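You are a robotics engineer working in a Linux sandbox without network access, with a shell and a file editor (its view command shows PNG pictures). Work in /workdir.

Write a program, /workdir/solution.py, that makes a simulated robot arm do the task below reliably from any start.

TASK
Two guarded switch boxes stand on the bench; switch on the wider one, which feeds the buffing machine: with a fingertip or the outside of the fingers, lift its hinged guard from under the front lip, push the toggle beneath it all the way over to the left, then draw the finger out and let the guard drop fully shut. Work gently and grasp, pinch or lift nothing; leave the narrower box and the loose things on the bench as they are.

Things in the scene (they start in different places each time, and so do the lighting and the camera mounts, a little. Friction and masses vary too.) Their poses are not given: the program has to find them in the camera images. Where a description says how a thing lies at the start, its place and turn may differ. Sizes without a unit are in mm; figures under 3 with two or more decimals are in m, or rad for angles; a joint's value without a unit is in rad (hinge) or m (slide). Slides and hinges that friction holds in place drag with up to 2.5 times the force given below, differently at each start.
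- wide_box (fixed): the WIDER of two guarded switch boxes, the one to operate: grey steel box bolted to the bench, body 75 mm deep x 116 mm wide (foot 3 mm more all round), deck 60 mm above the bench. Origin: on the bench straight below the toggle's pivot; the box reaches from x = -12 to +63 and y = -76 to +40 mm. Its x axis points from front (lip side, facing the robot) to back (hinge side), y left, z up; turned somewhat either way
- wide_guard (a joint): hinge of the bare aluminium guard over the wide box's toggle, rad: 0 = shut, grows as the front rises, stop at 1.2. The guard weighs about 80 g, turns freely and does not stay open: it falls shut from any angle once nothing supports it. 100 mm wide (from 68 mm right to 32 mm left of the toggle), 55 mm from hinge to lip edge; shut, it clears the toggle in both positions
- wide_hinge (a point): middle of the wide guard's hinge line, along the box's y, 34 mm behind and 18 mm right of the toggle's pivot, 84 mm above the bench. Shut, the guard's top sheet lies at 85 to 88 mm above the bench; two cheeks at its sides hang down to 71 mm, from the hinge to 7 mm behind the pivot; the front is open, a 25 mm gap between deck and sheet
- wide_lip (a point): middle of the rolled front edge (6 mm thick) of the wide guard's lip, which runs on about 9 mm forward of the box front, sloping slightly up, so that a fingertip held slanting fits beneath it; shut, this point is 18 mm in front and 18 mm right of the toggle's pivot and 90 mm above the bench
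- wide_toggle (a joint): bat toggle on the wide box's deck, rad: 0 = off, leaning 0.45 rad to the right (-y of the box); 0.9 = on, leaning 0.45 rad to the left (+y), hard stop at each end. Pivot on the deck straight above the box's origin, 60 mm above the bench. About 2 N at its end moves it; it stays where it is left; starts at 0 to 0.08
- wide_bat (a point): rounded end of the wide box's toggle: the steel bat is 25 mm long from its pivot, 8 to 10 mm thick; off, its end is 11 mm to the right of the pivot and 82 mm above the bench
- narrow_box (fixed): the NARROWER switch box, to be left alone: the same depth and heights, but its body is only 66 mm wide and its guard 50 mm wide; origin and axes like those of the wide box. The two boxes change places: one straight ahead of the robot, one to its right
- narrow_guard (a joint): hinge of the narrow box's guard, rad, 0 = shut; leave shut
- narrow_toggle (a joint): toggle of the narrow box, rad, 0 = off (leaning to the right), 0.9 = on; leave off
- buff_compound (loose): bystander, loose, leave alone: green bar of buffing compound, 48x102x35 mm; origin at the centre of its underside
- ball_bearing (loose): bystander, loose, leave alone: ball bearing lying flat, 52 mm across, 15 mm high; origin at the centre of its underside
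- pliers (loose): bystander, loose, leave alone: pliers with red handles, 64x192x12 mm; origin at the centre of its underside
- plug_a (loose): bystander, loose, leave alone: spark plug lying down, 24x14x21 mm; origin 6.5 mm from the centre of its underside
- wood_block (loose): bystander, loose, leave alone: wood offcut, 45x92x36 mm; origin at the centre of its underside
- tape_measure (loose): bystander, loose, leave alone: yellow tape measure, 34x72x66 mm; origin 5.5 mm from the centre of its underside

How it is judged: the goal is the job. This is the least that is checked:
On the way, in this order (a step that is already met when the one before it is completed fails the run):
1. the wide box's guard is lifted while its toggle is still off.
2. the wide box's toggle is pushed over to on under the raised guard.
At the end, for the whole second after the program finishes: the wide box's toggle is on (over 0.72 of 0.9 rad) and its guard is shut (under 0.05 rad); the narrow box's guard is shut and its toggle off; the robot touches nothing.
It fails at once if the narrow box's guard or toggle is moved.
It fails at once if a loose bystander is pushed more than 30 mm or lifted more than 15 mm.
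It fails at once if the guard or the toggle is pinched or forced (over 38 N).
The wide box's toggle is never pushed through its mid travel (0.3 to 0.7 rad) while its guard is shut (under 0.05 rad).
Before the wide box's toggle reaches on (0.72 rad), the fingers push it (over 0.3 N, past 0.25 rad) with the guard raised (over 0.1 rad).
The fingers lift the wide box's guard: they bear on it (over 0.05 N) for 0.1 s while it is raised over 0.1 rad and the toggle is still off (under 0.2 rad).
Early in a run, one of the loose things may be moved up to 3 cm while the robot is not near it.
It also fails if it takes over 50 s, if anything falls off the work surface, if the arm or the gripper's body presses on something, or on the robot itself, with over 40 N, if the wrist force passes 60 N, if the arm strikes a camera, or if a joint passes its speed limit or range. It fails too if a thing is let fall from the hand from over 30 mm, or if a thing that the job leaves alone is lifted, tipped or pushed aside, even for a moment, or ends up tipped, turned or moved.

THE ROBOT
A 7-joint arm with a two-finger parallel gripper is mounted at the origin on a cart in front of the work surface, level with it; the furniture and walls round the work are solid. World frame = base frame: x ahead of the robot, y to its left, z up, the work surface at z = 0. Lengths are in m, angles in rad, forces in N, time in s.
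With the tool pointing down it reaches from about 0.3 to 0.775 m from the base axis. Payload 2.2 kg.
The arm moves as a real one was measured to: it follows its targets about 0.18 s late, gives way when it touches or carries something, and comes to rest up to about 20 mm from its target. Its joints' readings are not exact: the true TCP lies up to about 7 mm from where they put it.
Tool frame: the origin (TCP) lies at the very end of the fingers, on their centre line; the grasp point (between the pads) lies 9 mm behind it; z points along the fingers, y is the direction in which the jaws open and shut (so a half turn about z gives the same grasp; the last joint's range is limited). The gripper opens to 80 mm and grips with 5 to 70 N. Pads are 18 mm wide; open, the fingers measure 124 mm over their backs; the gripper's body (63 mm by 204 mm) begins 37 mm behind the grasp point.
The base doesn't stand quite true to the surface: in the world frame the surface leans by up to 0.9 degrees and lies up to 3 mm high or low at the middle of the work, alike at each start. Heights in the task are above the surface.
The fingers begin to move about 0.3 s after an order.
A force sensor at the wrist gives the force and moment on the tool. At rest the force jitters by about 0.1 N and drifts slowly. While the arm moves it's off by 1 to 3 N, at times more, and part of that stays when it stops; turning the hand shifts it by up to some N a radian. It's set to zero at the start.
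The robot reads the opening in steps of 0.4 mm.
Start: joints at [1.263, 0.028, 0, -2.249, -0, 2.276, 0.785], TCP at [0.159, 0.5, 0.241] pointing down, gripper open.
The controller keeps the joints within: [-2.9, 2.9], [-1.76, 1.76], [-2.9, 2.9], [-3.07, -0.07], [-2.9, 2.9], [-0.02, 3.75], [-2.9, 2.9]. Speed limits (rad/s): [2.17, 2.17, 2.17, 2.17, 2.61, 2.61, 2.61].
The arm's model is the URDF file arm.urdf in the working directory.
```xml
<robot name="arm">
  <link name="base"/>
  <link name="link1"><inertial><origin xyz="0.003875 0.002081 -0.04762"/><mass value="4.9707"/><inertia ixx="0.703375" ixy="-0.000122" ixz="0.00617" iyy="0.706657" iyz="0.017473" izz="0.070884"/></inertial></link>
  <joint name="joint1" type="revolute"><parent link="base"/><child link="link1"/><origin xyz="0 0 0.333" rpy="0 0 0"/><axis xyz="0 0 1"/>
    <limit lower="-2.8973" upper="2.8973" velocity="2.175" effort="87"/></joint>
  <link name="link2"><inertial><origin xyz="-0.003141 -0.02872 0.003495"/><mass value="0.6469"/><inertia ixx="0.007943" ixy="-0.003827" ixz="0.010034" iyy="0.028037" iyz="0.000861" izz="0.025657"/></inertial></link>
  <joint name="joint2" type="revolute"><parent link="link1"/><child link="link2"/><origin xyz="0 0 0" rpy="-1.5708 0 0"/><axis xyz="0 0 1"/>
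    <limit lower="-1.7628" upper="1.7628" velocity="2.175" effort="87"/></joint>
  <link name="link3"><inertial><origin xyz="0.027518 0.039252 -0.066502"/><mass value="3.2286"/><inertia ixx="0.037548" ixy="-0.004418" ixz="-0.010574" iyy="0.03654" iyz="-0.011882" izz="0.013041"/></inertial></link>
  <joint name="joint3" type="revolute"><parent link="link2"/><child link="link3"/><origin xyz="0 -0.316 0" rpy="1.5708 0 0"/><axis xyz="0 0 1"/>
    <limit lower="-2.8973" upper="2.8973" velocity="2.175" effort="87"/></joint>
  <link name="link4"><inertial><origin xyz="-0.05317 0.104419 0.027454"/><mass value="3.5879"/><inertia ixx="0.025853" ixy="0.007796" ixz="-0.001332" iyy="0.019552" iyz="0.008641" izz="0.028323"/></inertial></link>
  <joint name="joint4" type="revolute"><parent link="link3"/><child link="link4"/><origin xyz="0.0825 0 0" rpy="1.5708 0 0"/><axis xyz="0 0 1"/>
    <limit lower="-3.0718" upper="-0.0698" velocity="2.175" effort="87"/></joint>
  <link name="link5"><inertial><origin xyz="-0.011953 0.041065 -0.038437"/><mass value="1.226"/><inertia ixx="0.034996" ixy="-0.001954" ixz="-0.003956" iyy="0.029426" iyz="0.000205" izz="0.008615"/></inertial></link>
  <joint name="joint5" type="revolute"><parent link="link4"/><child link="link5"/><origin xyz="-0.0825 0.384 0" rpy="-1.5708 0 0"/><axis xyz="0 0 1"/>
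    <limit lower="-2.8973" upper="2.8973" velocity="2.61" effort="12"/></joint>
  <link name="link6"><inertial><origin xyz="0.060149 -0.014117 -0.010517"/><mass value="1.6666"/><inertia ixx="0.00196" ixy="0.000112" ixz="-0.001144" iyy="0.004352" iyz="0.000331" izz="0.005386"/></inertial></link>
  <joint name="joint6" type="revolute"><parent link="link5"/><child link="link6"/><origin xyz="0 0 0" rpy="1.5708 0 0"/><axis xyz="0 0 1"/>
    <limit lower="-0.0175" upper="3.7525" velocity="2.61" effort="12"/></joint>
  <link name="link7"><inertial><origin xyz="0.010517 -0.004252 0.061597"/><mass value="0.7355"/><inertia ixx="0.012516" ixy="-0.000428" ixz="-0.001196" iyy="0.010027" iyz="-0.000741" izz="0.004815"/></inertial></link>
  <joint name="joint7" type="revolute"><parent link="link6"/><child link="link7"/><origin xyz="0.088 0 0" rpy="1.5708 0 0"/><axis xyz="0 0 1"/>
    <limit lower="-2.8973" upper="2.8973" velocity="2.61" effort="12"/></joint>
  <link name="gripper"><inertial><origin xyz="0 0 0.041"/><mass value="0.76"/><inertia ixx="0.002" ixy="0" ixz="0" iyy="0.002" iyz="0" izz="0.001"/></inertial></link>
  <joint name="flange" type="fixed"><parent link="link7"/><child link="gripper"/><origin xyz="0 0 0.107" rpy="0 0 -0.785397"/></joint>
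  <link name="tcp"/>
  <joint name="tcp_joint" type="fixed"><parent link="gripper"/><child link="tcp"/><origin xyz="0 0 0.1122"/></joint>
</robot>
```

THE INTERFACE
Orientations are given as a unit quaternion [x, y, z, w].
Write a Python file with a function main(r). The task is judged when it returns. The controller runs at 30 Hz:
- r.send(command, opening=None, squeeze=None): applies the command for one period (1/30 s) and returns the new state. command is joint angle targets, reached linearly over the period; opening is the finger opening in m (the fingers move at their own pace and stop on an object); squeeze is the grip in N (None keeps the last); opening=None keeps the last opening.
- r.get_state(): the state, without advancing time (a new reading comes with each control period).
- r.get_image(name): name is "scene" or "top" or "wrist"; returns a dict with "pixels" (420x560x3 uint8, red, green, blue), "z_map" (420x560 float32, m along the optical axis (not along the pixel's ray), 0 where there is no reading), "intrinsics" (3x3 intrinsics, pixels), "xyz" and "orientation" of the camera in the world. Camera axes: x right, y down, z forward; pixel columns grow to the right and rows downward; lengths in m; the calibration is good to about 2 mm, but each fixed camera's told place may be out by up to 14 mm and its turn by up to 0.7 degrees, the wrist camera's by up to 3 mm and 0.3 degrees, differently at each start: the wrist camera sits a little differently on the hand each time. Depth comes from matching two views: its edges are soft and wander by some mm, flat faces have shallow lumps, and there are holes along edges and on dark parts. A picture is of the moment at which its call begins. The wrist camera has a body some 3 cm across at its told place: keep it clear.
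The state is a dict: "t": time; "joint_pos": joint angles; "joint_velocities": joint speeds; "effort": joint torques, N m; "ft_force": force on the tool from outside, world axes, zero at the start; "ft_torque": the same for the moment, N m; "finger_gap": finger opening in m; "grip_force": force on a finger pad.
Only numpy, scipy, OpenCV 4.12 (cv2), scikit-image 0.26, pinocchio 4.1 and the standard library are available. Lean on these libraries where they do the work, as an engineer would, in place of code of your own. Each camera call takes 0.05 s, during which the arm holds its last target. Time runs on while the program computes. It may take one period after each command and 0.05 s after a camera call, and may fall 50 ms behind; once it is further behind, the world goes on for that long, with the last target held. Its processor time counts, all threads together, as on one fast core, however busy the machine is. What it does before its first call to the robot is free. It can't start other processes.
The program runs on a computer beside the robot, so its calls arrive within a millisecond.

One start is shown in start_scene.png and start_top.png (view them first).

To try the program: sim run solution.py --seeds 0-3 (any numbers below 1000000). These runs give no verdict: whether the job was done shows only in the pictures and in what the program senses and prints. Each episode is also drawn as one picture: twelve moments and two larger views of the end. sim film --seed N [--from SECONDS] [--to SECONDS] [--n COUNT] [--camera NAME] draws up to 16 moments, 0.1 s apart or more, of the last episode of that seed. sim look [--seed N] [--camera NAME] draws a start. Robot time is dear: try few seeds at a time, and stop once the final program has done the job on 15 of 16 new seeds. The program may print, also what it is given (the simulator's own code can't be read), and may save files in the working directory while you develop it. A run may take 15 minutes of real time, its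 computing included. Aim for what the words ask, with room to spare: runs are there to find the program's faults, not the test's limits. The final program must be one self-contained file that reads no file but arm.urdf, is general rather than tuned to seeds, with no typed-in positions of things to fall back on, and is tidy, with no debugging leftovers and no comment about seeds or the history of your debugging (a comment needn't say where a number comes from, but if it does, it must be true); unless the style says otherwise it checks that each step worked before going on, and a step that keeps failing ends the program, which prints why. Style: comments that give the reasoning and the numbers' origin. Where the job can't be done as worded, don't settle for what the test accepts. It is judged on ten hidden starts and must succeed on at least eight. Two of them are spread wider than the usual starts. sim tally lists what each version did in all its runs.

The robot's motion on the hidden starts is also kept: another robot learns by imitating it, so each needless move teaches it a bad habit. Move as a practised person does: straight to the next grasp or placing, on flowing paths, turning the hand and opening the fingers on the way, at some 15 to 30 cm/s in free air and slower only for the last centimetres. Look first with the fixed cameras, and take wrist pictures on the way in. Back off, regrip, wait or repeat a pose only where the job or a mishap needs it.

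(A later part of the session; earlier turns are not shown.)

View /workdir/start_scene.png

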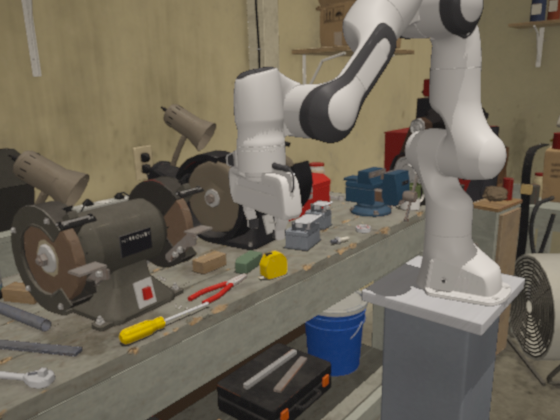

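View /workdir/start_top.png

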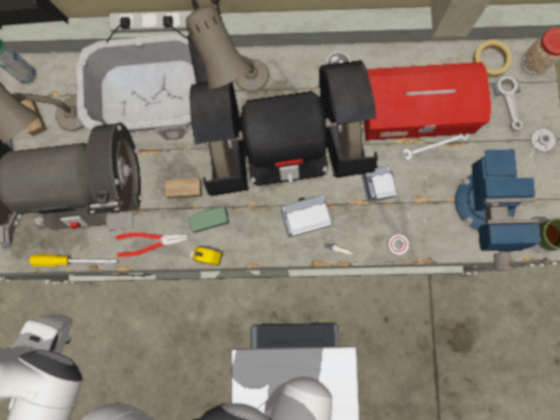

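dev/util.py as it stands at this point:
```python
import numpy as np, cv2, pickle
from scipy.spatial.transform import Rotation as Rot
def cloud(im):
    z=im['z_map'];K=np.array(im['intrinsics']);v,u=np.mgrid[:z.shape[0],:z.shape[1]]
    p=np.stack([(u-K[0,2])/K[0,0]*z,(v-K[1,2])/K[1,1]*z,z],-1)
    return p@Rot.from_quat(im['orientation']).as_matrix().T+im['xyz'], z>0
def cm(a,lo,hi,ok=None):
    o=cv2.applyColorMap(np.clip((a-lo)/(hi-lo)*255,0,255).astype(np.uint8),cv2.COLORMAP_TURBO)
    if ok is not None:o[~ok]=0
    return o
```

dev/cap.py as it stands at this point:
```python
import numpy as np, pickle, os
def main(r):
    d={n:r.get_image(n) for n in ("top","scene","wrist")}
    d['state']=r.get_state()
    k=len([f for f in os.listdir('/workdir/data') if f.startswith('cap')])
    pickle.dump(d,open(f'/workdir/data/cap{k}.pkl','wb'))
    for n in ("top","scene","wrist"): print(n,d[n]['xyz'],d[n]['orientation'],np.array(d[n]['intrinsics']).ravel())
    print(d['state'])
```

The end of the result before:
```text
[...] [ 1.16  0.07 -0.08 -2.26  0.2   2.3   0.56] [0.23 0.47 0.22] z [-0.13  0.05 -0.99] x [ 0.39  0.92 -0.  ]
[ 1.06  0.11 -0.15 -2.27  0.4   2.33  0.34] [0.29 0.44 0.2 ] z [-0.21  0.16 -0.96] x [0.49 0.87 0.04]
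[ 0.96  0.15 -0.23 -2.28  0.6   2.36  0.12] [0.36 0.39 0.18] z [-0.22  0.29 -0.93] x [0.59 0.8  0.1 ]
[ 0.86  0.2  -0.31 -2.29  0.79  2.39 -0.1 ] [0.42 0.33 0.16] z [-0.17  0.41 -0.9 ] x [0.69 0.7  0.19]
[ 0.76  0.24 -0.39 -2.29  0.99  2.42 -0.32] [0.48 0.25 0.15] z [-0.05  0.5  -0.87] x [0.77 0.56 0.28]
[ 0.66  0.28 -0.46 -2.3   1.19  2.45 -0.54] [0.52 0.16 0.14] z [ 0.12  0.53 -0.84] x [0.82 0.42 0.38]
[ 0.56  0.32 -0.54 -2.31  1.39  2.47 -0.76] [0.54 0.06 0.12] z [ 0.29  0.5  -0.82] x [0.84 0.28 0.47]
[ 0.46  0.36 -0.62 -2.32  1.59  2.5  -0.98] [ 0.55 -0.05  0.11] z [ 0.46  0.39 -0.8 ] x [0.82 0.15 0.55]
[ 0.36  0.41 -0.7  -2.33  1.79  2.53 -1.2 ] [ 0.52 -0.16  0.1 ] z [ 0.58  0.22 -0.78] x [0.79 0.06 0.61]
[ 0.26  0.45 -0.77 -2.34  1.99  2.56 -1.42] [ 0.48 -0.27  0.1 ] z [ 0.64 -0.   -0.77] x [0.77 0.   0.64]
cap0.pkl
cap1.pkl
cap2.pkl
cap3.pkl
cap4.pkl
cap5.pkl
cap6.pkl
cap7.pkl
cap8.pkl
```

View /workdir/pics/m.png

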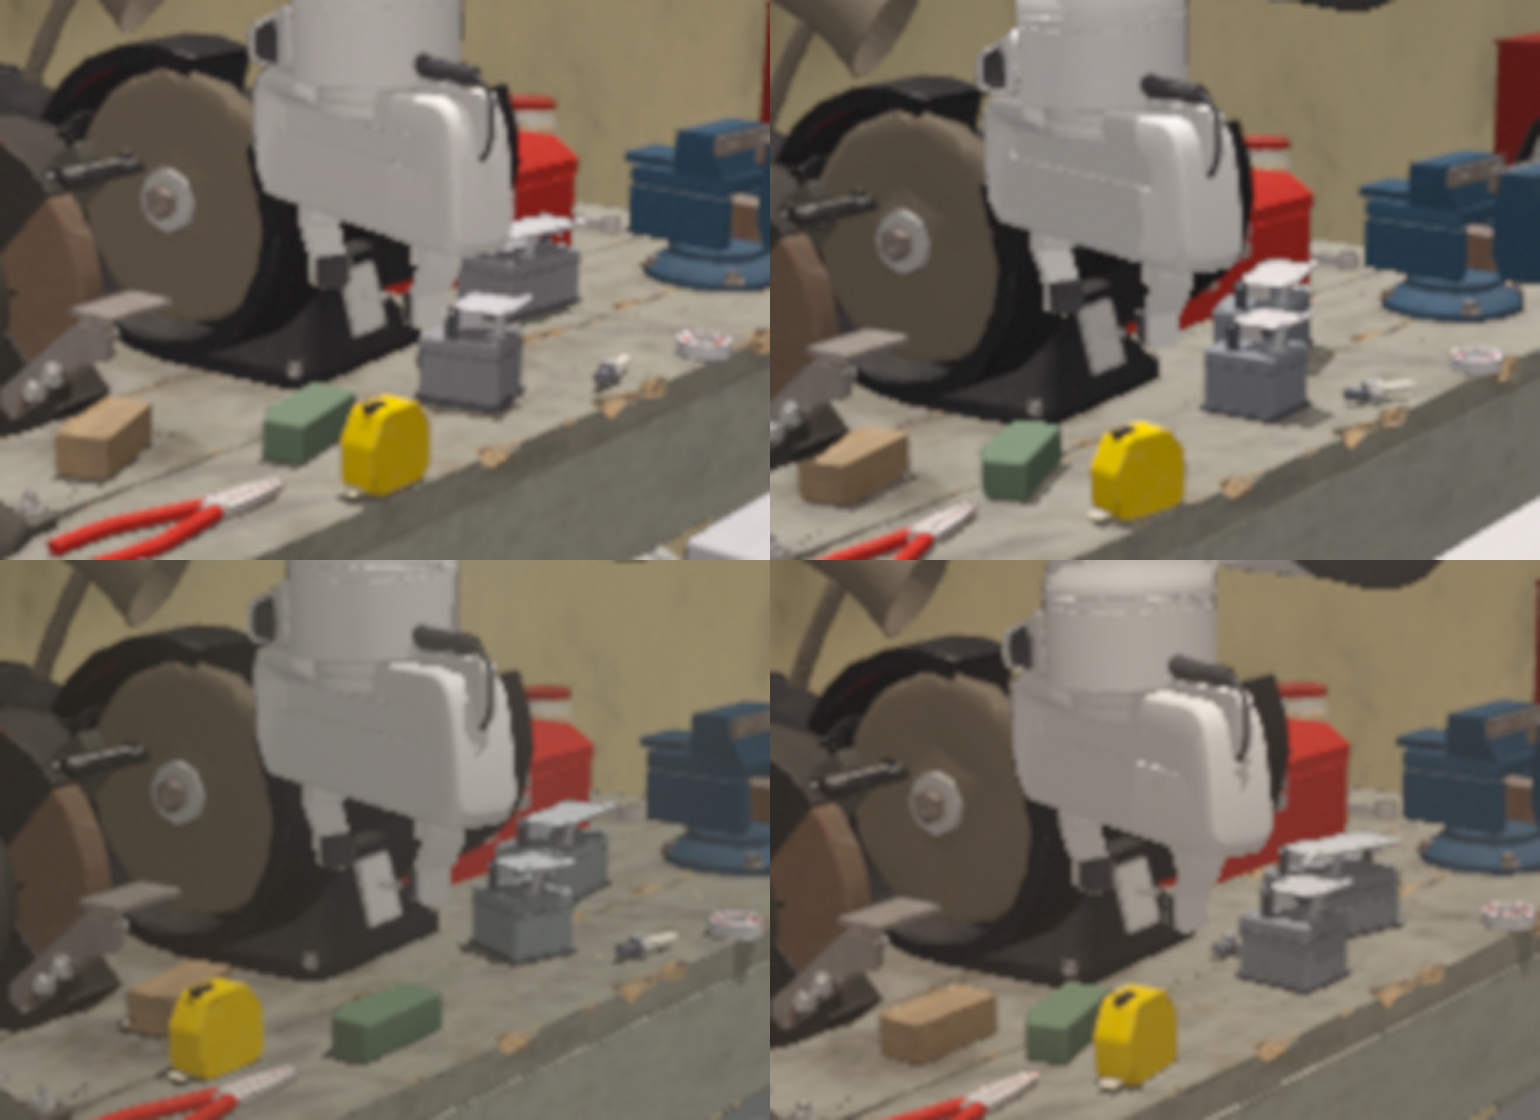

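```bash
cd /workdir/dev; cat > v2.py <<'E'
from util import *
rows=[]
for k in (4,5,6,7,8):
    d=pickle.load(open(f'../data/cap{k}.pkl','rb'));P,ok=cloud(d['top'])
    a=d['top']['pixels'][120:270,180:470,::-1];b=cm(P[...,2],-.02,.3,ok)[120:270,180:470]
    p=P[ok];H=np.full((150,290),-1.)
    i=((.68-p[:,0])/.002).astype(int);j=((.22-p[:,1])/.002).astype(int);m=(i>=0)&(i<150)&(j>=0)&(j<290)
    np.maximum.at(H,(i[m],j[m]),p[m,2])
    H=np.where(H>-1,H,cv2.dilate(H,np.ones((2,2))))
    rows.append(cv2.resize(np.hstack([a,b,cm(H,-.02,.3,H>-1)]),None,fx=2,fy=2,interpolation=cv2.INTER_NEAREST))
cv2.imwrite('../pics/m.png',np.vstack(rows))
E
python3 v2.py
```

View /workdir/pics/m.png

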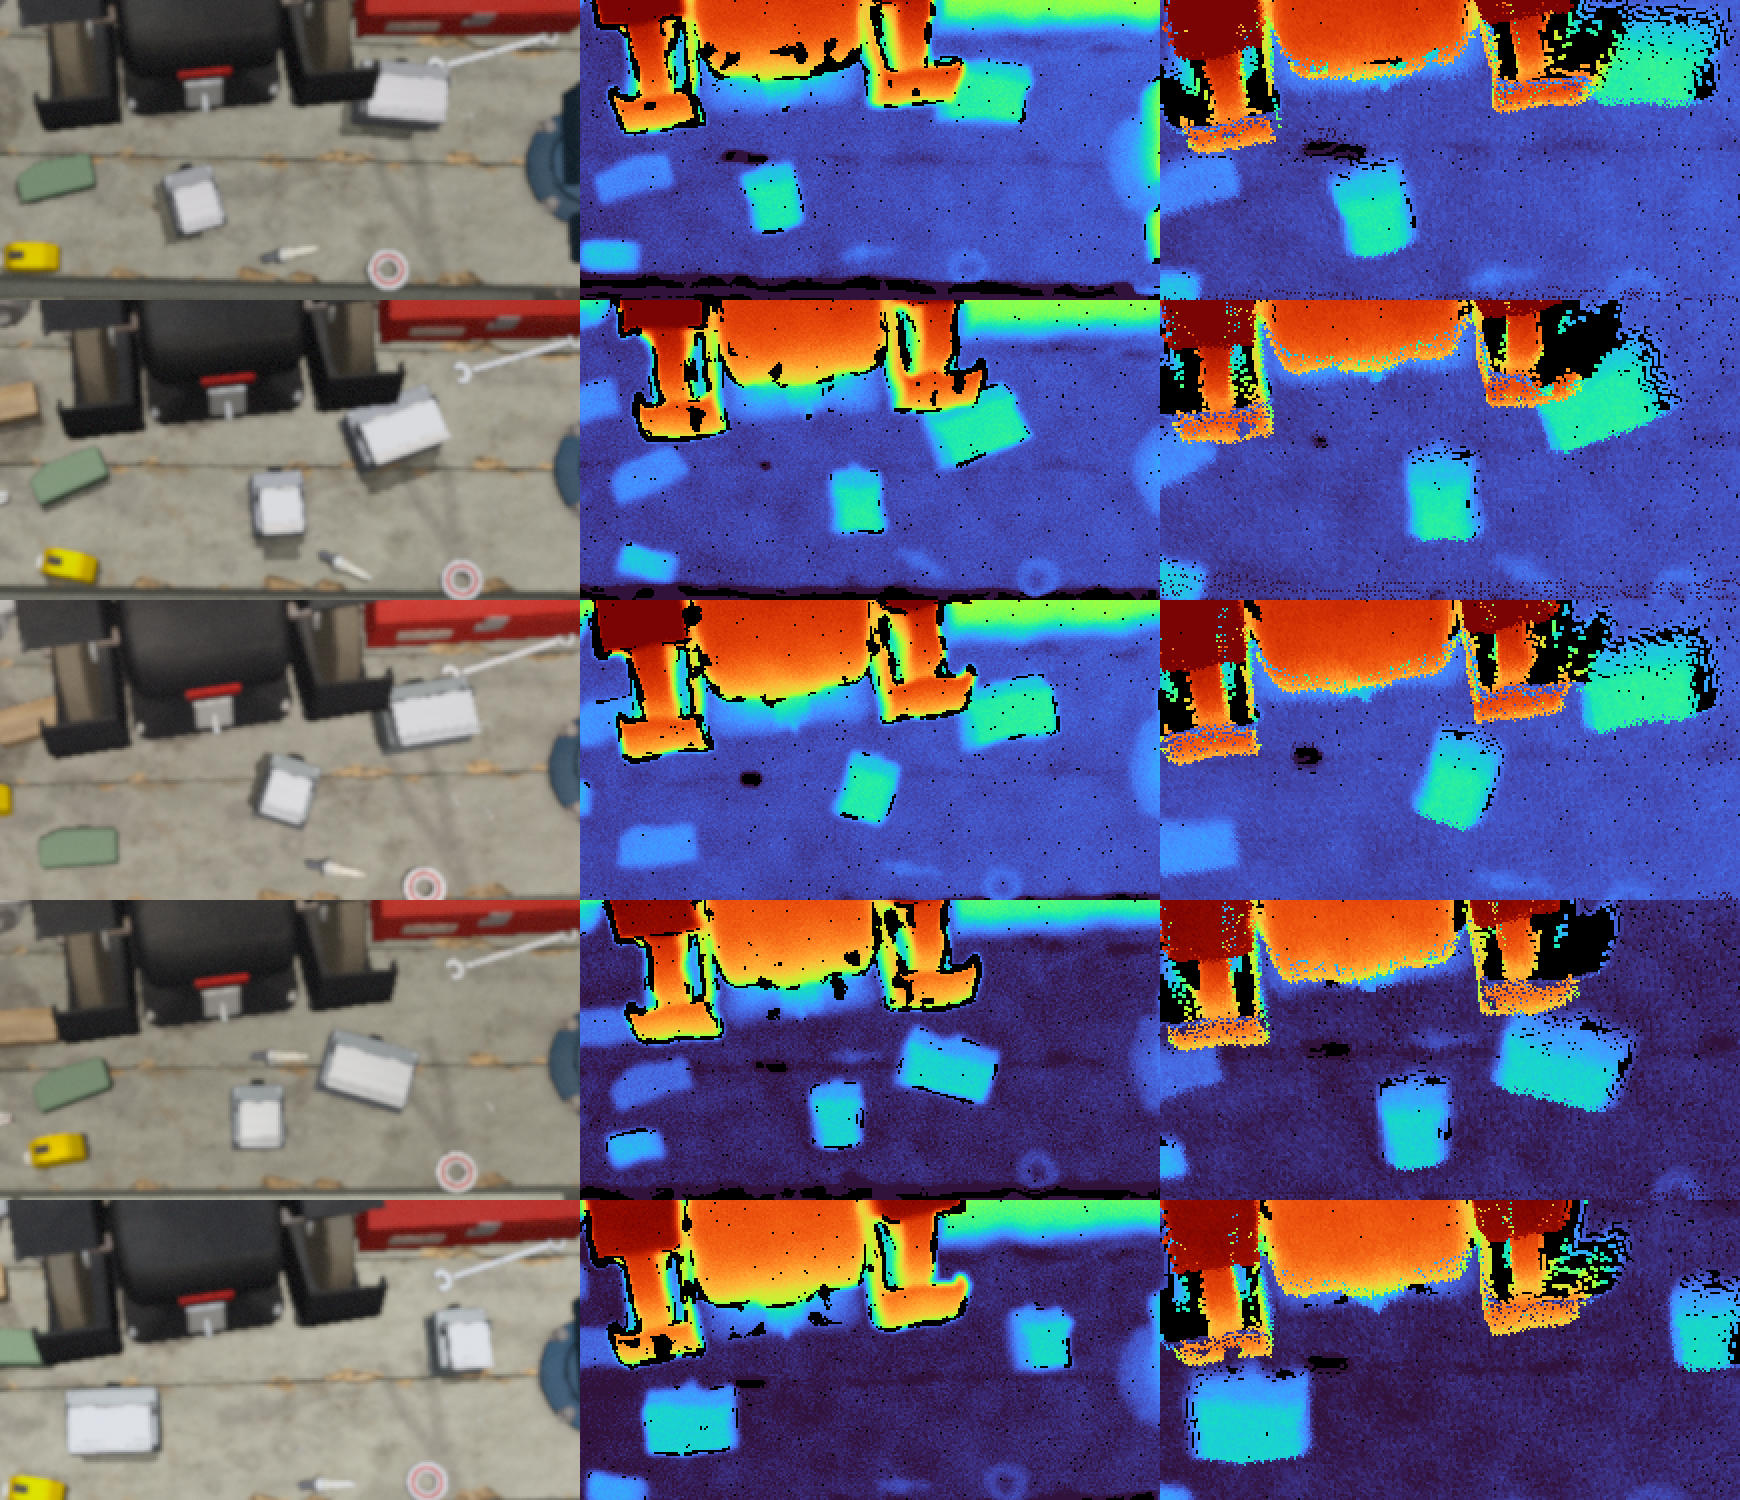

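```bash
cd /workdir/dev; cat > top.py <<'E'
import numpy as np, cv2
from scipy.spatial.transform import Rotation as Rot
from scipy.optimize import least_squares
from scipy.special import expit
def cloud(im):
    z=im['z_map'];K=np.array(im['intrinsics']);v,u=np.mgrid[:z.shape[0],:z.shape[1]]
    p=np.stack([(u-K[0,2])/K[0,0]*z,(v-K[1,2])/K[1,1]*z,z],-1)
    return p@Rot.from_quat(im['orientation']).as_matrix().T+im['xyz'], z>0
def rect(x,y,x0,x1,y0,y1,s=.002):
    return expit((x-x0)/s)*expit((x1-x)/s)*expit((y-y0)/s)*expit((y1-y)/s)
def model(p,xy,w):
    c,s=np.cos(p[2]),np.sin(p[2]);d=xy-p[:2];x=c*d[:,0]+s*d[:,1];y=-s*d[:,0]+c*d[:,1]
    g=rect(x,y,-.021,.036,-w/2,w/2);b=rect(x,y,-.012,.063,-w/2-.008,w/2+.008)
    return .088*g+.06*b*(1-g)
def find(im):
    P,ok=cloud(im);r=np.hypot(P[...,0],P[...,1]);near=ok&(r>.3)&(r<.8)&(P[...,0]>.25)
    p=P[near&(abs(P[...,2])<.04)][::7];A=np.c_[p[:,:2],np.ones(len(p))];c=np.array([0,0,np.median(p[:,2])])
    for t in(.015,.008,.005,.004):
        k=abs(p[:,2]-A@c)<t;c=np.linalg.lstsq(A[k],p[k,2],rcond=None)[0]
    h=P[...,2]-P[...,:2]@c[:2]-c[2]
    mk=(near&(abs(h-.088)<.012)).astype(np.uint8)
    mk=cv2.morphologyEx(cv2.morphologyEx(mk,cv2.MORPH_CLOSE,np.ones((2,2))),cv2.MORPH_OPEN,np.ones((7,7)))
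    n,L=cv2.connectedComponents(mk);out=[]
    tall=cv2.dilate((h>.11).astype(np.uint8)*ok,np.ones((7,7)))>0
    for i in range(1,n):
        q=P[L==i]
        if not 120<len(q)<1500:continue
        ce=q[:,:2].mean(0);k=ok&~tall&(np.linalg.norm(P[...,:2]-ce,axis=-1)<.085)&(h>-.02)
        for w in(.1,.05):
            f=min((least_squares(lambda p:model(p,P[k][:,:2],w)-h[k],[*ce,a],loss='soft_l1',f_scale=.005,x_scale=[1,1,20]) for a in(-.35,.35)),key=lambda f:f.cost)
            out.append((w,len(q),f.x,np.mean(np.minimum(abs(f.fun),.03))))
    return c,out
if __name__=='__main__':
    import pickle;np.set_printoptions(precision=4,suppress=True)
    for k in range(9):
        c,o=find(pickle.load(open(f'../data/cap{k}.pkl','rb'))['top']);print(k,c)
        for x in o:print('   ',x)
E
OMP_NUM_THREADS=1 python3 top.py
sed '/^if __name__/,$d' top.py > survey.py; cat >> survey.py <<'E'
import pinocchio as pin, pickle, os
m=pin.buildModelFromUrdf('/workdir/arm.urdf');d=m.createData();f=m.getFrameId('tcp')
lo,hi=m.lowerPositionLimit,m.upperPositionLimit
def fk(q): pin.framesForwardKinematics(m,d,q);return d.oMf[f].copy()
def Rt(th,yaw):
    z=np.array([np.cos(th),0,-np.sin(th)]);x=np.array([np.sin(th),0,np.cos(th)])
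    return pin.rpy.rpyToMatrix(0,0,yaw)@np.c_[x,np.cross(z,x),z]
def ik(T,q,ref=None,n=8):
    for i in range(n):
        e=pin.log6(fk(q).actInv(T)).vector
        J=pin.computeFrameJacobian(m,d,q,f);Ji=np.linalg.pinv(J)
        g=.01*(1/np.maximum(q-lo,.02)**2-1/np.maximum(hi-q,.02)**2) if ref is None else .5*(ref-q)
        dq=Ji@e+(np.eye(7)-Ji@J)@g
        q=q+dq*min(1,.2/np.abs(dq).max())
    return q
def main(r):
    top=r.get_image('top');c,o=find(top)
    w,_,p,_=min((x for x in o if x[0]==.1),key=lambda x:x[3]);print(p)
    Rz=pin.rpy.rpyToMatrix(0,0,p[2]);org=np.array([p[0],p[1],0])
    q0=r.get_state()['joint_pos'];T0=fk(q0);th=np.radians(48)
    def pose(b):return pin.SE3(Rt(th,p[2]),org+Rz@np.array(b))
    T1=pose([-.11,-.02,.15]);q1=ik(T1,np.array([1.7,1.15,-1.2,-2.6,2.45,2.4,-.55]),n=200)
    log=[];ims=[]
    def send(q):
        s=r.send(q,opening=0.,squeeze=10);log.append((q.copy(),s))
    def snap():ims.append((r.get_state(),r.get_image('wrist')))
    q=q0;N=100;mj=lambda u:u**3*(10-15*u+6*u*u)
    for i in range(1,N+1):
        s=mj(i/N);T=pin.SE3(T0.rotation@pin.exp3(s*pin.log3(T0.rotation.T@T1.rotation)),T0.translation+s*(T1.translation-T0.translation))
        q=ik(T,q,q0+s*(q1-q0));send(q)
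        if i in(70,85):snap()
    for i in range(20):send(q)
    snap();a=np.array([-.11,-.02,.15])
    for b in([-.075,-.02,.115],[-.075,.0,.115],[-.075,-.02,.125],[-.12,-.02,.125]):
        b=np.array(b)
        for i in range(1,31):q=ik(pose(a+mj(i/30)*(b-a)),q,q);send(q)
        for i in range(12):send(q)
        snap();a=b
    k=len([f for f in os.listdir('/workdir/data') if f.startswith('sur')])
    pickle.dump(dict(log=log,ims=ims,top=top,p=p,scene=r.get_image('scene'),top2=r.get_image('top')),open(f'/workdir/data/sur{k}.pkl','wb'))
E
cd ..; sim run dev/survey.py --seeds 27
```

```text
0 [-0.0032 -0.0087  0.0101]
    (0.1, 392, array([ 0.5595, -0.291 ,  0.2755]), np.float64(0.0076158685087219045))
    (0.05, 392, array([ 0.5523, -0.2678,  0.2375]), np.float64(0.0055836121003996235))
    (0.1, 835, array([ 0.4761,  0.0504, -0.0575]), np.float64(0.005266871820049584))
    (0.05, 835, array([0.4753, 0.0528, 0.1303]), np.float64(0.010732199839080754))
    (0.1, 152, array([ 0.5008, -0.5333,  0.3799]), np.float64(0.012113582612089448))
    (0.05, 152, array([ 0.4927, -0.5119,  0.5127]), np.float64(0.012347772258400284))
1 [ 0.0007 -0.0012 -0.0061]
    (0.1, 808, array([ 0.5264, -0.2712,  0.148 ]), np.float64(0.006207026351396726))
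    (0.05, 808, array([ 0.5238, -0.25  ,  0.2729]), np.float64(0.010215135611703235))
    (0.1, 446, array([ 0.5066,  0.0906, -1.3539]), np.float64(0.009223261142135933))
    (0.05, 446, array([ 0.4751,  0.0723, -0.0134]), np.float64(0.0047017232450473154))
    (0.1, 147, array([ 0.4852, -0.5123,  0.1648]), np.float64(0.012181236432492595))
    (0.05, 147, array([ 0.4811, -0.4966,  0.54  ]), np.float64(0.012683701613706331))
2 [-0.     -0.0055  0.0081]
    (0.1, 130, array([0.5477, 0.4553, 0.2236]), np.float64(0.006785081203021092))
    (0.05, 130, array([0.5644, 0.4239, 1.6556]), np.float64(0.00663838042916853))
    (0.1, 365, array([ 0.5189, -0.3423,  0.8624]), np.float64(0.008922085641817153))
    (0.05, 365, array([ 0.5024, -0.3044, -0.5531]), np.float64(0.00540301271580812))
    (0.1, 177, array([ 0.5089, -0.5328,  0.3469]), np.float64(0.010671433360675569))
    (0.05, 177, array([ 0.5087, -0.5182,  1.1876]), np.float64(0.011085921684989902))
    (0.1, 789, array([ 0.4785, -0.026 , -0.0657]), np.float64(0.005256017206526787))
    (0.05, 789, array([ 0.4766, -0.0264,  0.1144]), np.float64(0.010651693794794014))
3 [-0.0079 -0.0182  0.0091]
    (0.1, 894, array([ 0.4727, -0.2202,  0.1749]), np.float64(0.005584859675563792))
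    (0.05, 894, array([ 0.4708, -0.2145,  0.1933]), np.float64(0.011397509612079143))
    (0.1, 179, array([ 0.4965, -0.5453,  0.3737]), np.float64(0.012781809995997472))
    (0.05, 179, array([ 0.4878, -0.524 ,  0.4338]), np.float64(0.01323342404049367))
    (0.1, 419, array([ 0.4604, -0.0064,  1.1341]), np.float64(0.00873613534293997))
    (0.05, 419, array([ 0.4341,  0.018 , -0.3926]), np.float64(0.004198145037009485))
4 [ 0.0028 -0.0198  0.0019]
    (0.1, 653, array([ 0.6002, -0.2671, -0.0155]), np.float64(0.007266320585385235))
    (0.05, 653, array([ 0.5984, -0.273 , -0.2591]), np.float64(0.009454079066489325))
    (0.1, 132, array([ 0.5761,  0.4506, -0.7548]), np.float64(0.010598321564836557))
    (0.05, 132, array([ 0.559 ,  0.4324, -0.7548]), np.float64(0.010598323965240315))
    (0.1, 171, array([ 0.5341, -0.5335,  1.6511]), np.float64(0.010638847537968269))
    (0.05, 171, array([ 0.4992, -0.5151,  0.3667]), np.float64(0.010903707836859051))
    (0.1, 399, array([ 0.4792,  0.0226, -1.2729]), np.float64(0.008394509868004663))
    (0.05, 399, array([0.4483, 0.0013, 0.2652]), np.float64(0.004546716463033871))
5 [ 0.0012 -0.0113  0.002 ]
    (0.1, 803, array([ 0.564 , -0.2223,  0.3547]), np.float64(0.006166548831744817))
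    (0.05, 803, array([ 0.5617, -0.1866, -1.1869]), np.float64(0.01106257138560946))
    (0.1, 154, array([ 0.5311, -0.525 ,  0.9528]), np.float64(0.011853042108953155))
    (0.05, 154, array([ 0.5107, -0.5105,  0.9528]), np.float64(0.011853094566114565))
    (0.1, 348, array([ 0.4656, -0.0858,  0.0961]), np.float64(0.009213809929411563))
    (0.05, 348, array([ 0.4622, -0.0622,  0.0642]), np.float64(0.004597840525691386))
6 [ 0.0026 -0.0113  0.0041]
    (0.1, 803, array([ 0.5779, -0.2614,  0.1515]), np.float64(0.006115453361876036))
    (0.05, 803, array([ 0.5823, -0.2284, -1.3014]), np.float64(0.011069041820886975))
    (0.1, 170, array([ 0.5692,  0.4674, -1.4671]), np.float64(0.010434496274867337))
    (0.05, 170, array([ 0.5487,  0.4657, -1.425 ]), np.float64(0.010177613672021657))
    (0.1, 432, array([ 0.5076, -0.0965,  1.1836]), np.float64(0.009027971547363352))
    (0.05, 432, array([ 0.4789, -0.0711, -0.3176]), np.float64(0.0045067772357101025))
    (0.1, 168, array([ 0.5232, -0.5139,  1.1722]), np.float64(0.010391297539176015))
    (0.05, 168, array([ 0.5002, -0.5041,  1.1637]), np.float64(0.010384914098178474))
7 [-0.0005 -0.0026 -0.0116]
    (0.1, 140, array([0.5501, 0.4645, 0.0778]), np.float64(0.008177609688460168))
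    (0.05, 140, array([0.5521, 0.4396, 0.0778]), np.float64(0.008177617814034595))
    (0.1, 681, array([ 0.5008, -0.1733, -0.2387]), np.float64(0.007306592718804101))
    (0.05, 681, array([ 0.5106, -0.1823,  1.2539]), np.float64(0.011538507861118968))
    (0.1, 162, array([ 0.5027, -0.5261,  0.4386]), np.float64(0.012677670146480437))
    (0.05, 162, array([ 0.4928, -0.5064,  0.5678]), np.float64(0.012981022814487545))
    (0.1, 382, array([ 0.4705, -0.0207, -1.4344]), np.float64(0.009530458349472864))
    (0.05, 382, array([ 0.4359, -0.0357,  0.0785]), np.float64(0.004842160735274111))
8 [-0.0039 -0.008  -0.0125]
    (0.1, 386, array([ 0.5376, -0.3523,  0.1247]), np.float64(0.0062467816637649925))
    (0.05, 386, array([ 0.5339, -0.3263,  0.043 ]), np.float64(0.0052232132294334705))
    (0.1, 128, array([ 0.5667,  0.4582, -1.3812]), np.float64(0.007915447960562448))
    (0.05, 128, array([ 0.5464,  0.4542, -1.3763]), np.float64(0.0077446017456661185))
    (0.1, 165, array([ 0.4773, -0.5279,  0.2057]), np.float64(0.011977691909644865))
    (0.05, 165, array([ 0.482 , -0.5174,  1.2272]), np.float64(0.01230243413410323))
    (0.1, 889, array([0.4418, 0.1305, 0.0078]), np.float64(0.004911618079597593))
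    (0.05, 889, array([0.4408, 0.1401, 0.0626]), np.float64(0.010675953223517269))
seed 27: ran (12.47 s, 1.07 s of it while the program computed)
  peaks (forces smoothed over 0.04 s; joint_speed as a share of its limit): {'wrist_N': 5.25, 'joint_speed': 1.0}
  printed:
    [ 0.60023047 -0.267066   -0.0154579 ]
seed 27 drawn, picture: /workdir/pics/film_10_27.png
1 run
```

View /workdir/pics/film_10_27.png

```bash
cd /workdir/dev; cat > v3.py <<'E'
from util import *
np.set_printoptions(precision=3,suppress=True,linewidth=200)
d=pickle.load(open('../data/sur0.pkl','rb'))
for q,s in d['log'][:130:4]:print('%.2f'%s['t'],q,(s['joint_pos']-q),s['ft_force'].round(1),s['finger_gap'])
o=[np.hstack([im['pixels'][...,::-1],cm(cloud(im)[0][...,2],-.01,.2,im['z_map']>0)]) for s,im in d['ims']]
cv2.imwrite('../pics/m.png',np.vstack(o[:4]))
E
python3 v3.py
```

View /workdir/pics/m.png

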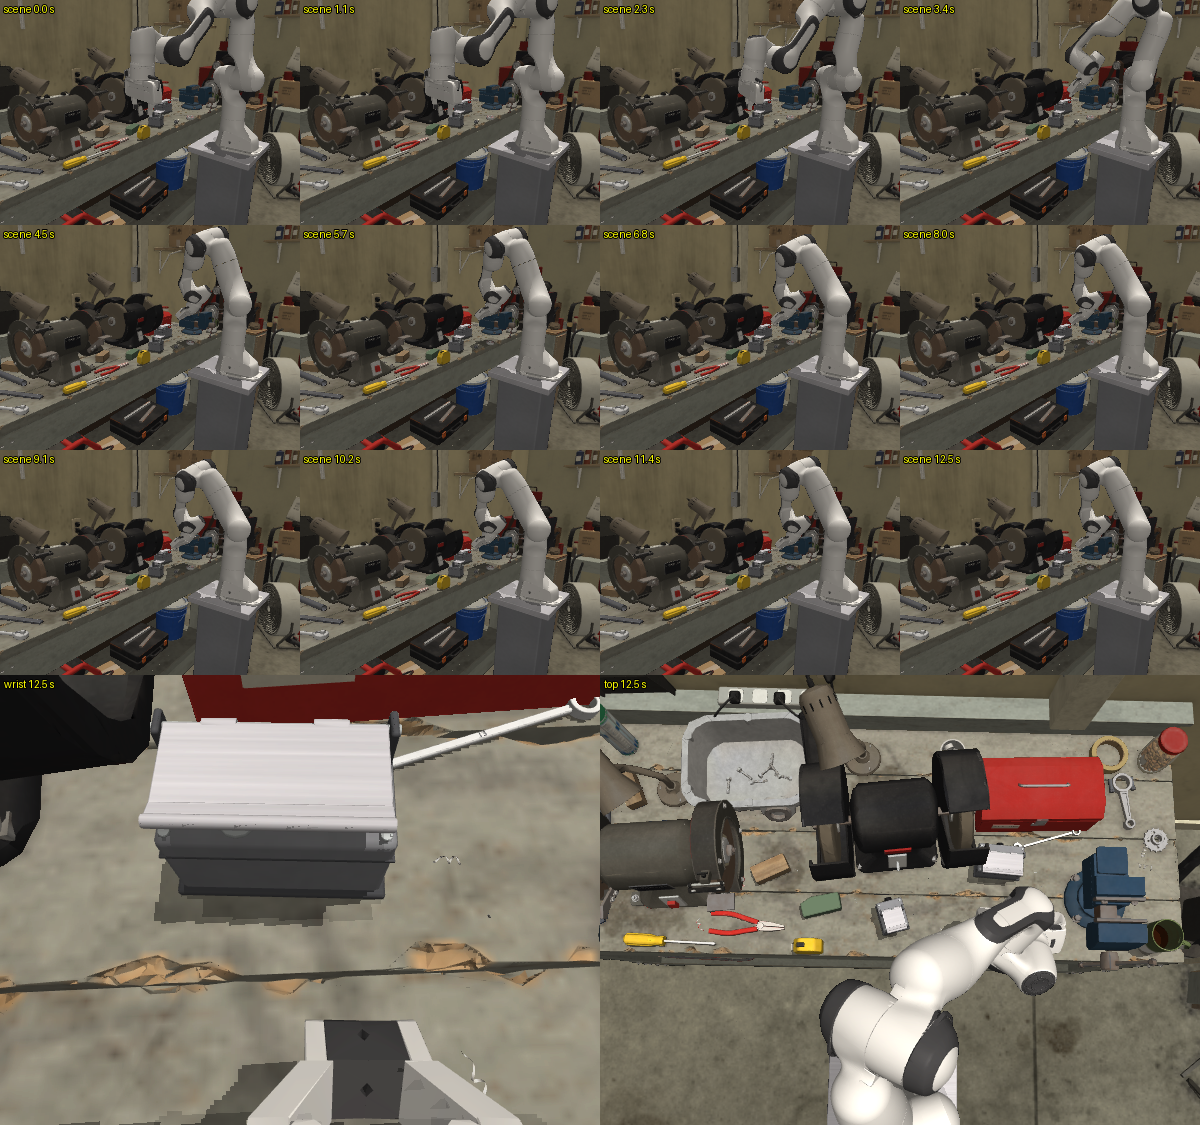

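```text
1.15 [ 1.263  0.034  0.    -2.248 -0.     2.276  0.785] [-0.  0.  0.  0.  0. -0. -0.] [ 0.  -0.1 -0.1] 0.08041
1.28 [ 1.263  0.032 -0.001 -2.252 -0.001  2.278  0.786] [ 0.     0.003  0.001  0.003  0.001 -0.002 -0.001] [-0.   0.2  0.2] 0.08041
1.42 [ 1.261  0.022 -0.004 -2.267 -0.004  2.286  0.79 ] [ 0.002  0.016  0.004  0.018  0.004 -0.01  -0.004] [-0.5  0.2 -0.2] 0.08041
1.55 [ 1.256 -0.    -0.01  -2.299 -0.011  2.304  0.798] [ 0.007  0.039  0.009  0.049  0.011 -0.028 -0.012] [-0.1  0.2  0. ] 0.071434
1.68 [ 1.244 -0.038 -0.017 -2.353 -0.025  2.333  0.811] [ 0.019  0.075  0.009  0.092  0.025 -0.05  -0.026] [0.3 1.1 0.3] 0.058344
1.82 [ 1.216 -0.09  -0.021 -2.428 -0.046  2.374  0.83 ] [ 0.039  0.115  0.004  0.136  0.041 -0.067 -0.043] [-0.3  1.6 -0.6] 0.044879999999999996
1.95 [ 1.161 -0.158 -0.011 -2.523 -0.072  2.425  0.851] [ 0.071  0.149 -0.011  0.173  0.05  -0.082 -0.05 ] [1.2 1.7 0.9] 0.031416
2.08 [ 1.065 -0.24   0.021 -2.632 -0.094  2.485  0.863] [ 0.123  0.175 -0.044  0.202  0.047 -0.096 -0.045] [-0.1  1.5  0.9] 0.018326
2.22 [ 0.921 -0.332  0.083 -2.75  -0.091  2.553  0.846] [ 0.192  0.196 -0.092  0.22   0.022 -0.108 -0.018] [-1.2 -0.6 -0.2] 0.004862
2.35 [ 0.732 -0.431  0.174 -2.87  -0.032  2.629  0.773] [ 0.254  0.212 -0.137  0.227 -0.042 -0.117  0.056] [ 0.8  0.1 -0.2] 0.000374
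2.48 [ 0.529 -0.525  0.27  -2.98   0.1    2.71   0.627] [ 0.285  0.213 -0.156  0.217 -0.16  -0.122  0.176] [ 1.1  0.3 -0.9] 0.000374
2.62 [ 0.349 -0.584  0.329 -3.065  0.275  2.797  0.43 ] [ 0.269  0.175 -0.126  0.182 -0.23  -0.127  0.255] [ 2.1 -1.7  0.2] 0.000374
2.75 [ 0.204 -0.574  0.329 -3.11   0.466  2.902  0.196] [ 0.223  0.082 -0.054  0.123 -0.252 -0.143  0.302] [ 0.8 -2.2  0.1] 0.000374
2.88 [ 0.133 -0.486  0.234 -3.101  0.676  3.026 -0.084] [ 0.134 -0.047  0.068  0.056 -0.272 -0.161  0.356] [-1.7 -0.1  0.4] 0.000374
3.02 [ 0.247 -0.364 -0.043 -3.029  0.947  3.145 -0.441] [-0.086 -0.156  0.305 -0.038 -0.329 -0.176  0.45 ] [ 2.  -0.4  1.5] 0.000374
3.15 [ 0.631 -0.282 -0.568 -2.865  1.411  3.22  -0.996] [-0.435 -0.172  0.639 -0.194 -0.533 -0.138  0.687] [-0.3 -4.2 -0.8] 0.000374
3.28 [ 0.544 -0.162 -0.644 -2.72   1.715  3.095 -1.343] [-0.113 -0.215  0.428 -0.252 -0.497  0.074  0.697] [-1.7  3.4  0.4] 0.000374
3.42 [ 0.557 -0.059 -0.789 -2.63   1.77   2.982 -1.41 ] [-0.008 -0.218  0.307 -0.202 -0.213  0.166  0.476] [ 0.   2.1 -1.2] 0.000374
3.60 [ 0.582  0.057 -0.915 -2.553  1.795  2.858 -1.406] [-0.035 -0.172  0.152 -0.127 -0.062  0.131  0.082] [-0.1 -3.6 -2.4] 0.000374
3.73 [ 0.584  0.182 -0.996 -2.488  1.821  2.733 -1.374] [-0.034 -0.207  0.124 -0.126 -0.064  0.157 -0.005] [-0.6 -2.4 -0.1] 0.000374
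3.87 [ 0.55   0.283 -1.019 -2.433  1.846  2.637 -1.342] [ 0.007 -0.21   0.065 -0.118 -0.065  0.143 -0.038] [-0.6 -0.6 -0.9] 0.000374
4.00 [ 0.509  0.349 -1.017 -2.391  1.865  2.578 -1.317] [ 0.043 -0.171  0.012 -0.101 -0.049  0.104 -0.058] [-0.2 -0.9  0. ] 0.000374
4.18 [ 0.478  0.389 -1.011 -2.363  1.877  2.544 -1.301] [ 0.04  -0.094 -0.005 -0.065 -0.032  0.057 -0.046] [-0.1 -0.7 -0.1] 0.000374
4.32 [ 0.461  0.409 -1.007 -2.348  1.884  2.528 -1.293] [ 0.039 -0.062 -0.01  -0.05  -0.025  0.041 -0.035] [-1.  -0.1  0.3] 0.000374
4.45 [ 0.455  0.416 -1.005 -2.342  1.886  2.523 -1.29 ] [ 0.029 -0.037 -0.011 -0.035 -0.019  0.025 -0.026] [-0.3 -0.6 -0.2] 0.000374
4.58 [ 0.454  0.416 -1.005 -2.342  1.886  2.522 -1.29 ] [ 0.02  -0.021 -0.011 -0.025 -0.015  0.015 -0.021] [-0.6 -0.2  0.5] 0.000374
4.72 [ 0.454  0.416 -1.005 -2.342  1.886  2.522 -1.29 ] [ 0.019 -0.017 -0.011 -0.022 -0.014  0.013 -0.019] [-0.6 -0.4 -0.2] 0.000374
4.85 [ 0.454  0.416 -1.005 -2.342  1.886  2.522 -1.29 ] [ 0.019 -0.017 -0.011 -0.022 -0.014  0.013 -0.018] [-0.9 -0.3  0. ] 0.000374
4.98 [ 0.454  0.416 -1.005 -2.342  1.886  2.522 -1.29 ] [ 0.019 -0.017 -0.011 -0.021 -0.014  0.013 -0.018] [-0.7 -0.3  0.1] 0.000374
5.12 [ 0.454  0.416 -1.005 -2.342  1.886  2.522 -1.29 ] [ 0.019 -0.017 -0.011 -0.021 -0.014  0.013 -0.018] [-0.8 -0.3  0.1] 0.000374
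5.30 [ 0.454  0.416 -1.005 -2.342  1.886  2.522 -1.29 ] [ 0.019 -0.017 -0.011 -0.021 -0.014  0.013 -0.018] [-0.8 -0.3  0.1] 0.000374
5.43 [ 0.452  0.423 -1.001 -2.338  1.89   2.519 -1.29 ] [ 0.021 -0.023 -0.015 -0.025 -0.018  0.016 -0.018] [-0.7 -0.3  0.2] 0.000374
5.57 [ 0.442  0.447 -0.989 -2.324  1.906  2.509 -1.289] [ 0.031 -0.046 -0.026 -0.038 -0.03   0.025 -0.019] [-1.  -0.6  0.3] 0.000374
```

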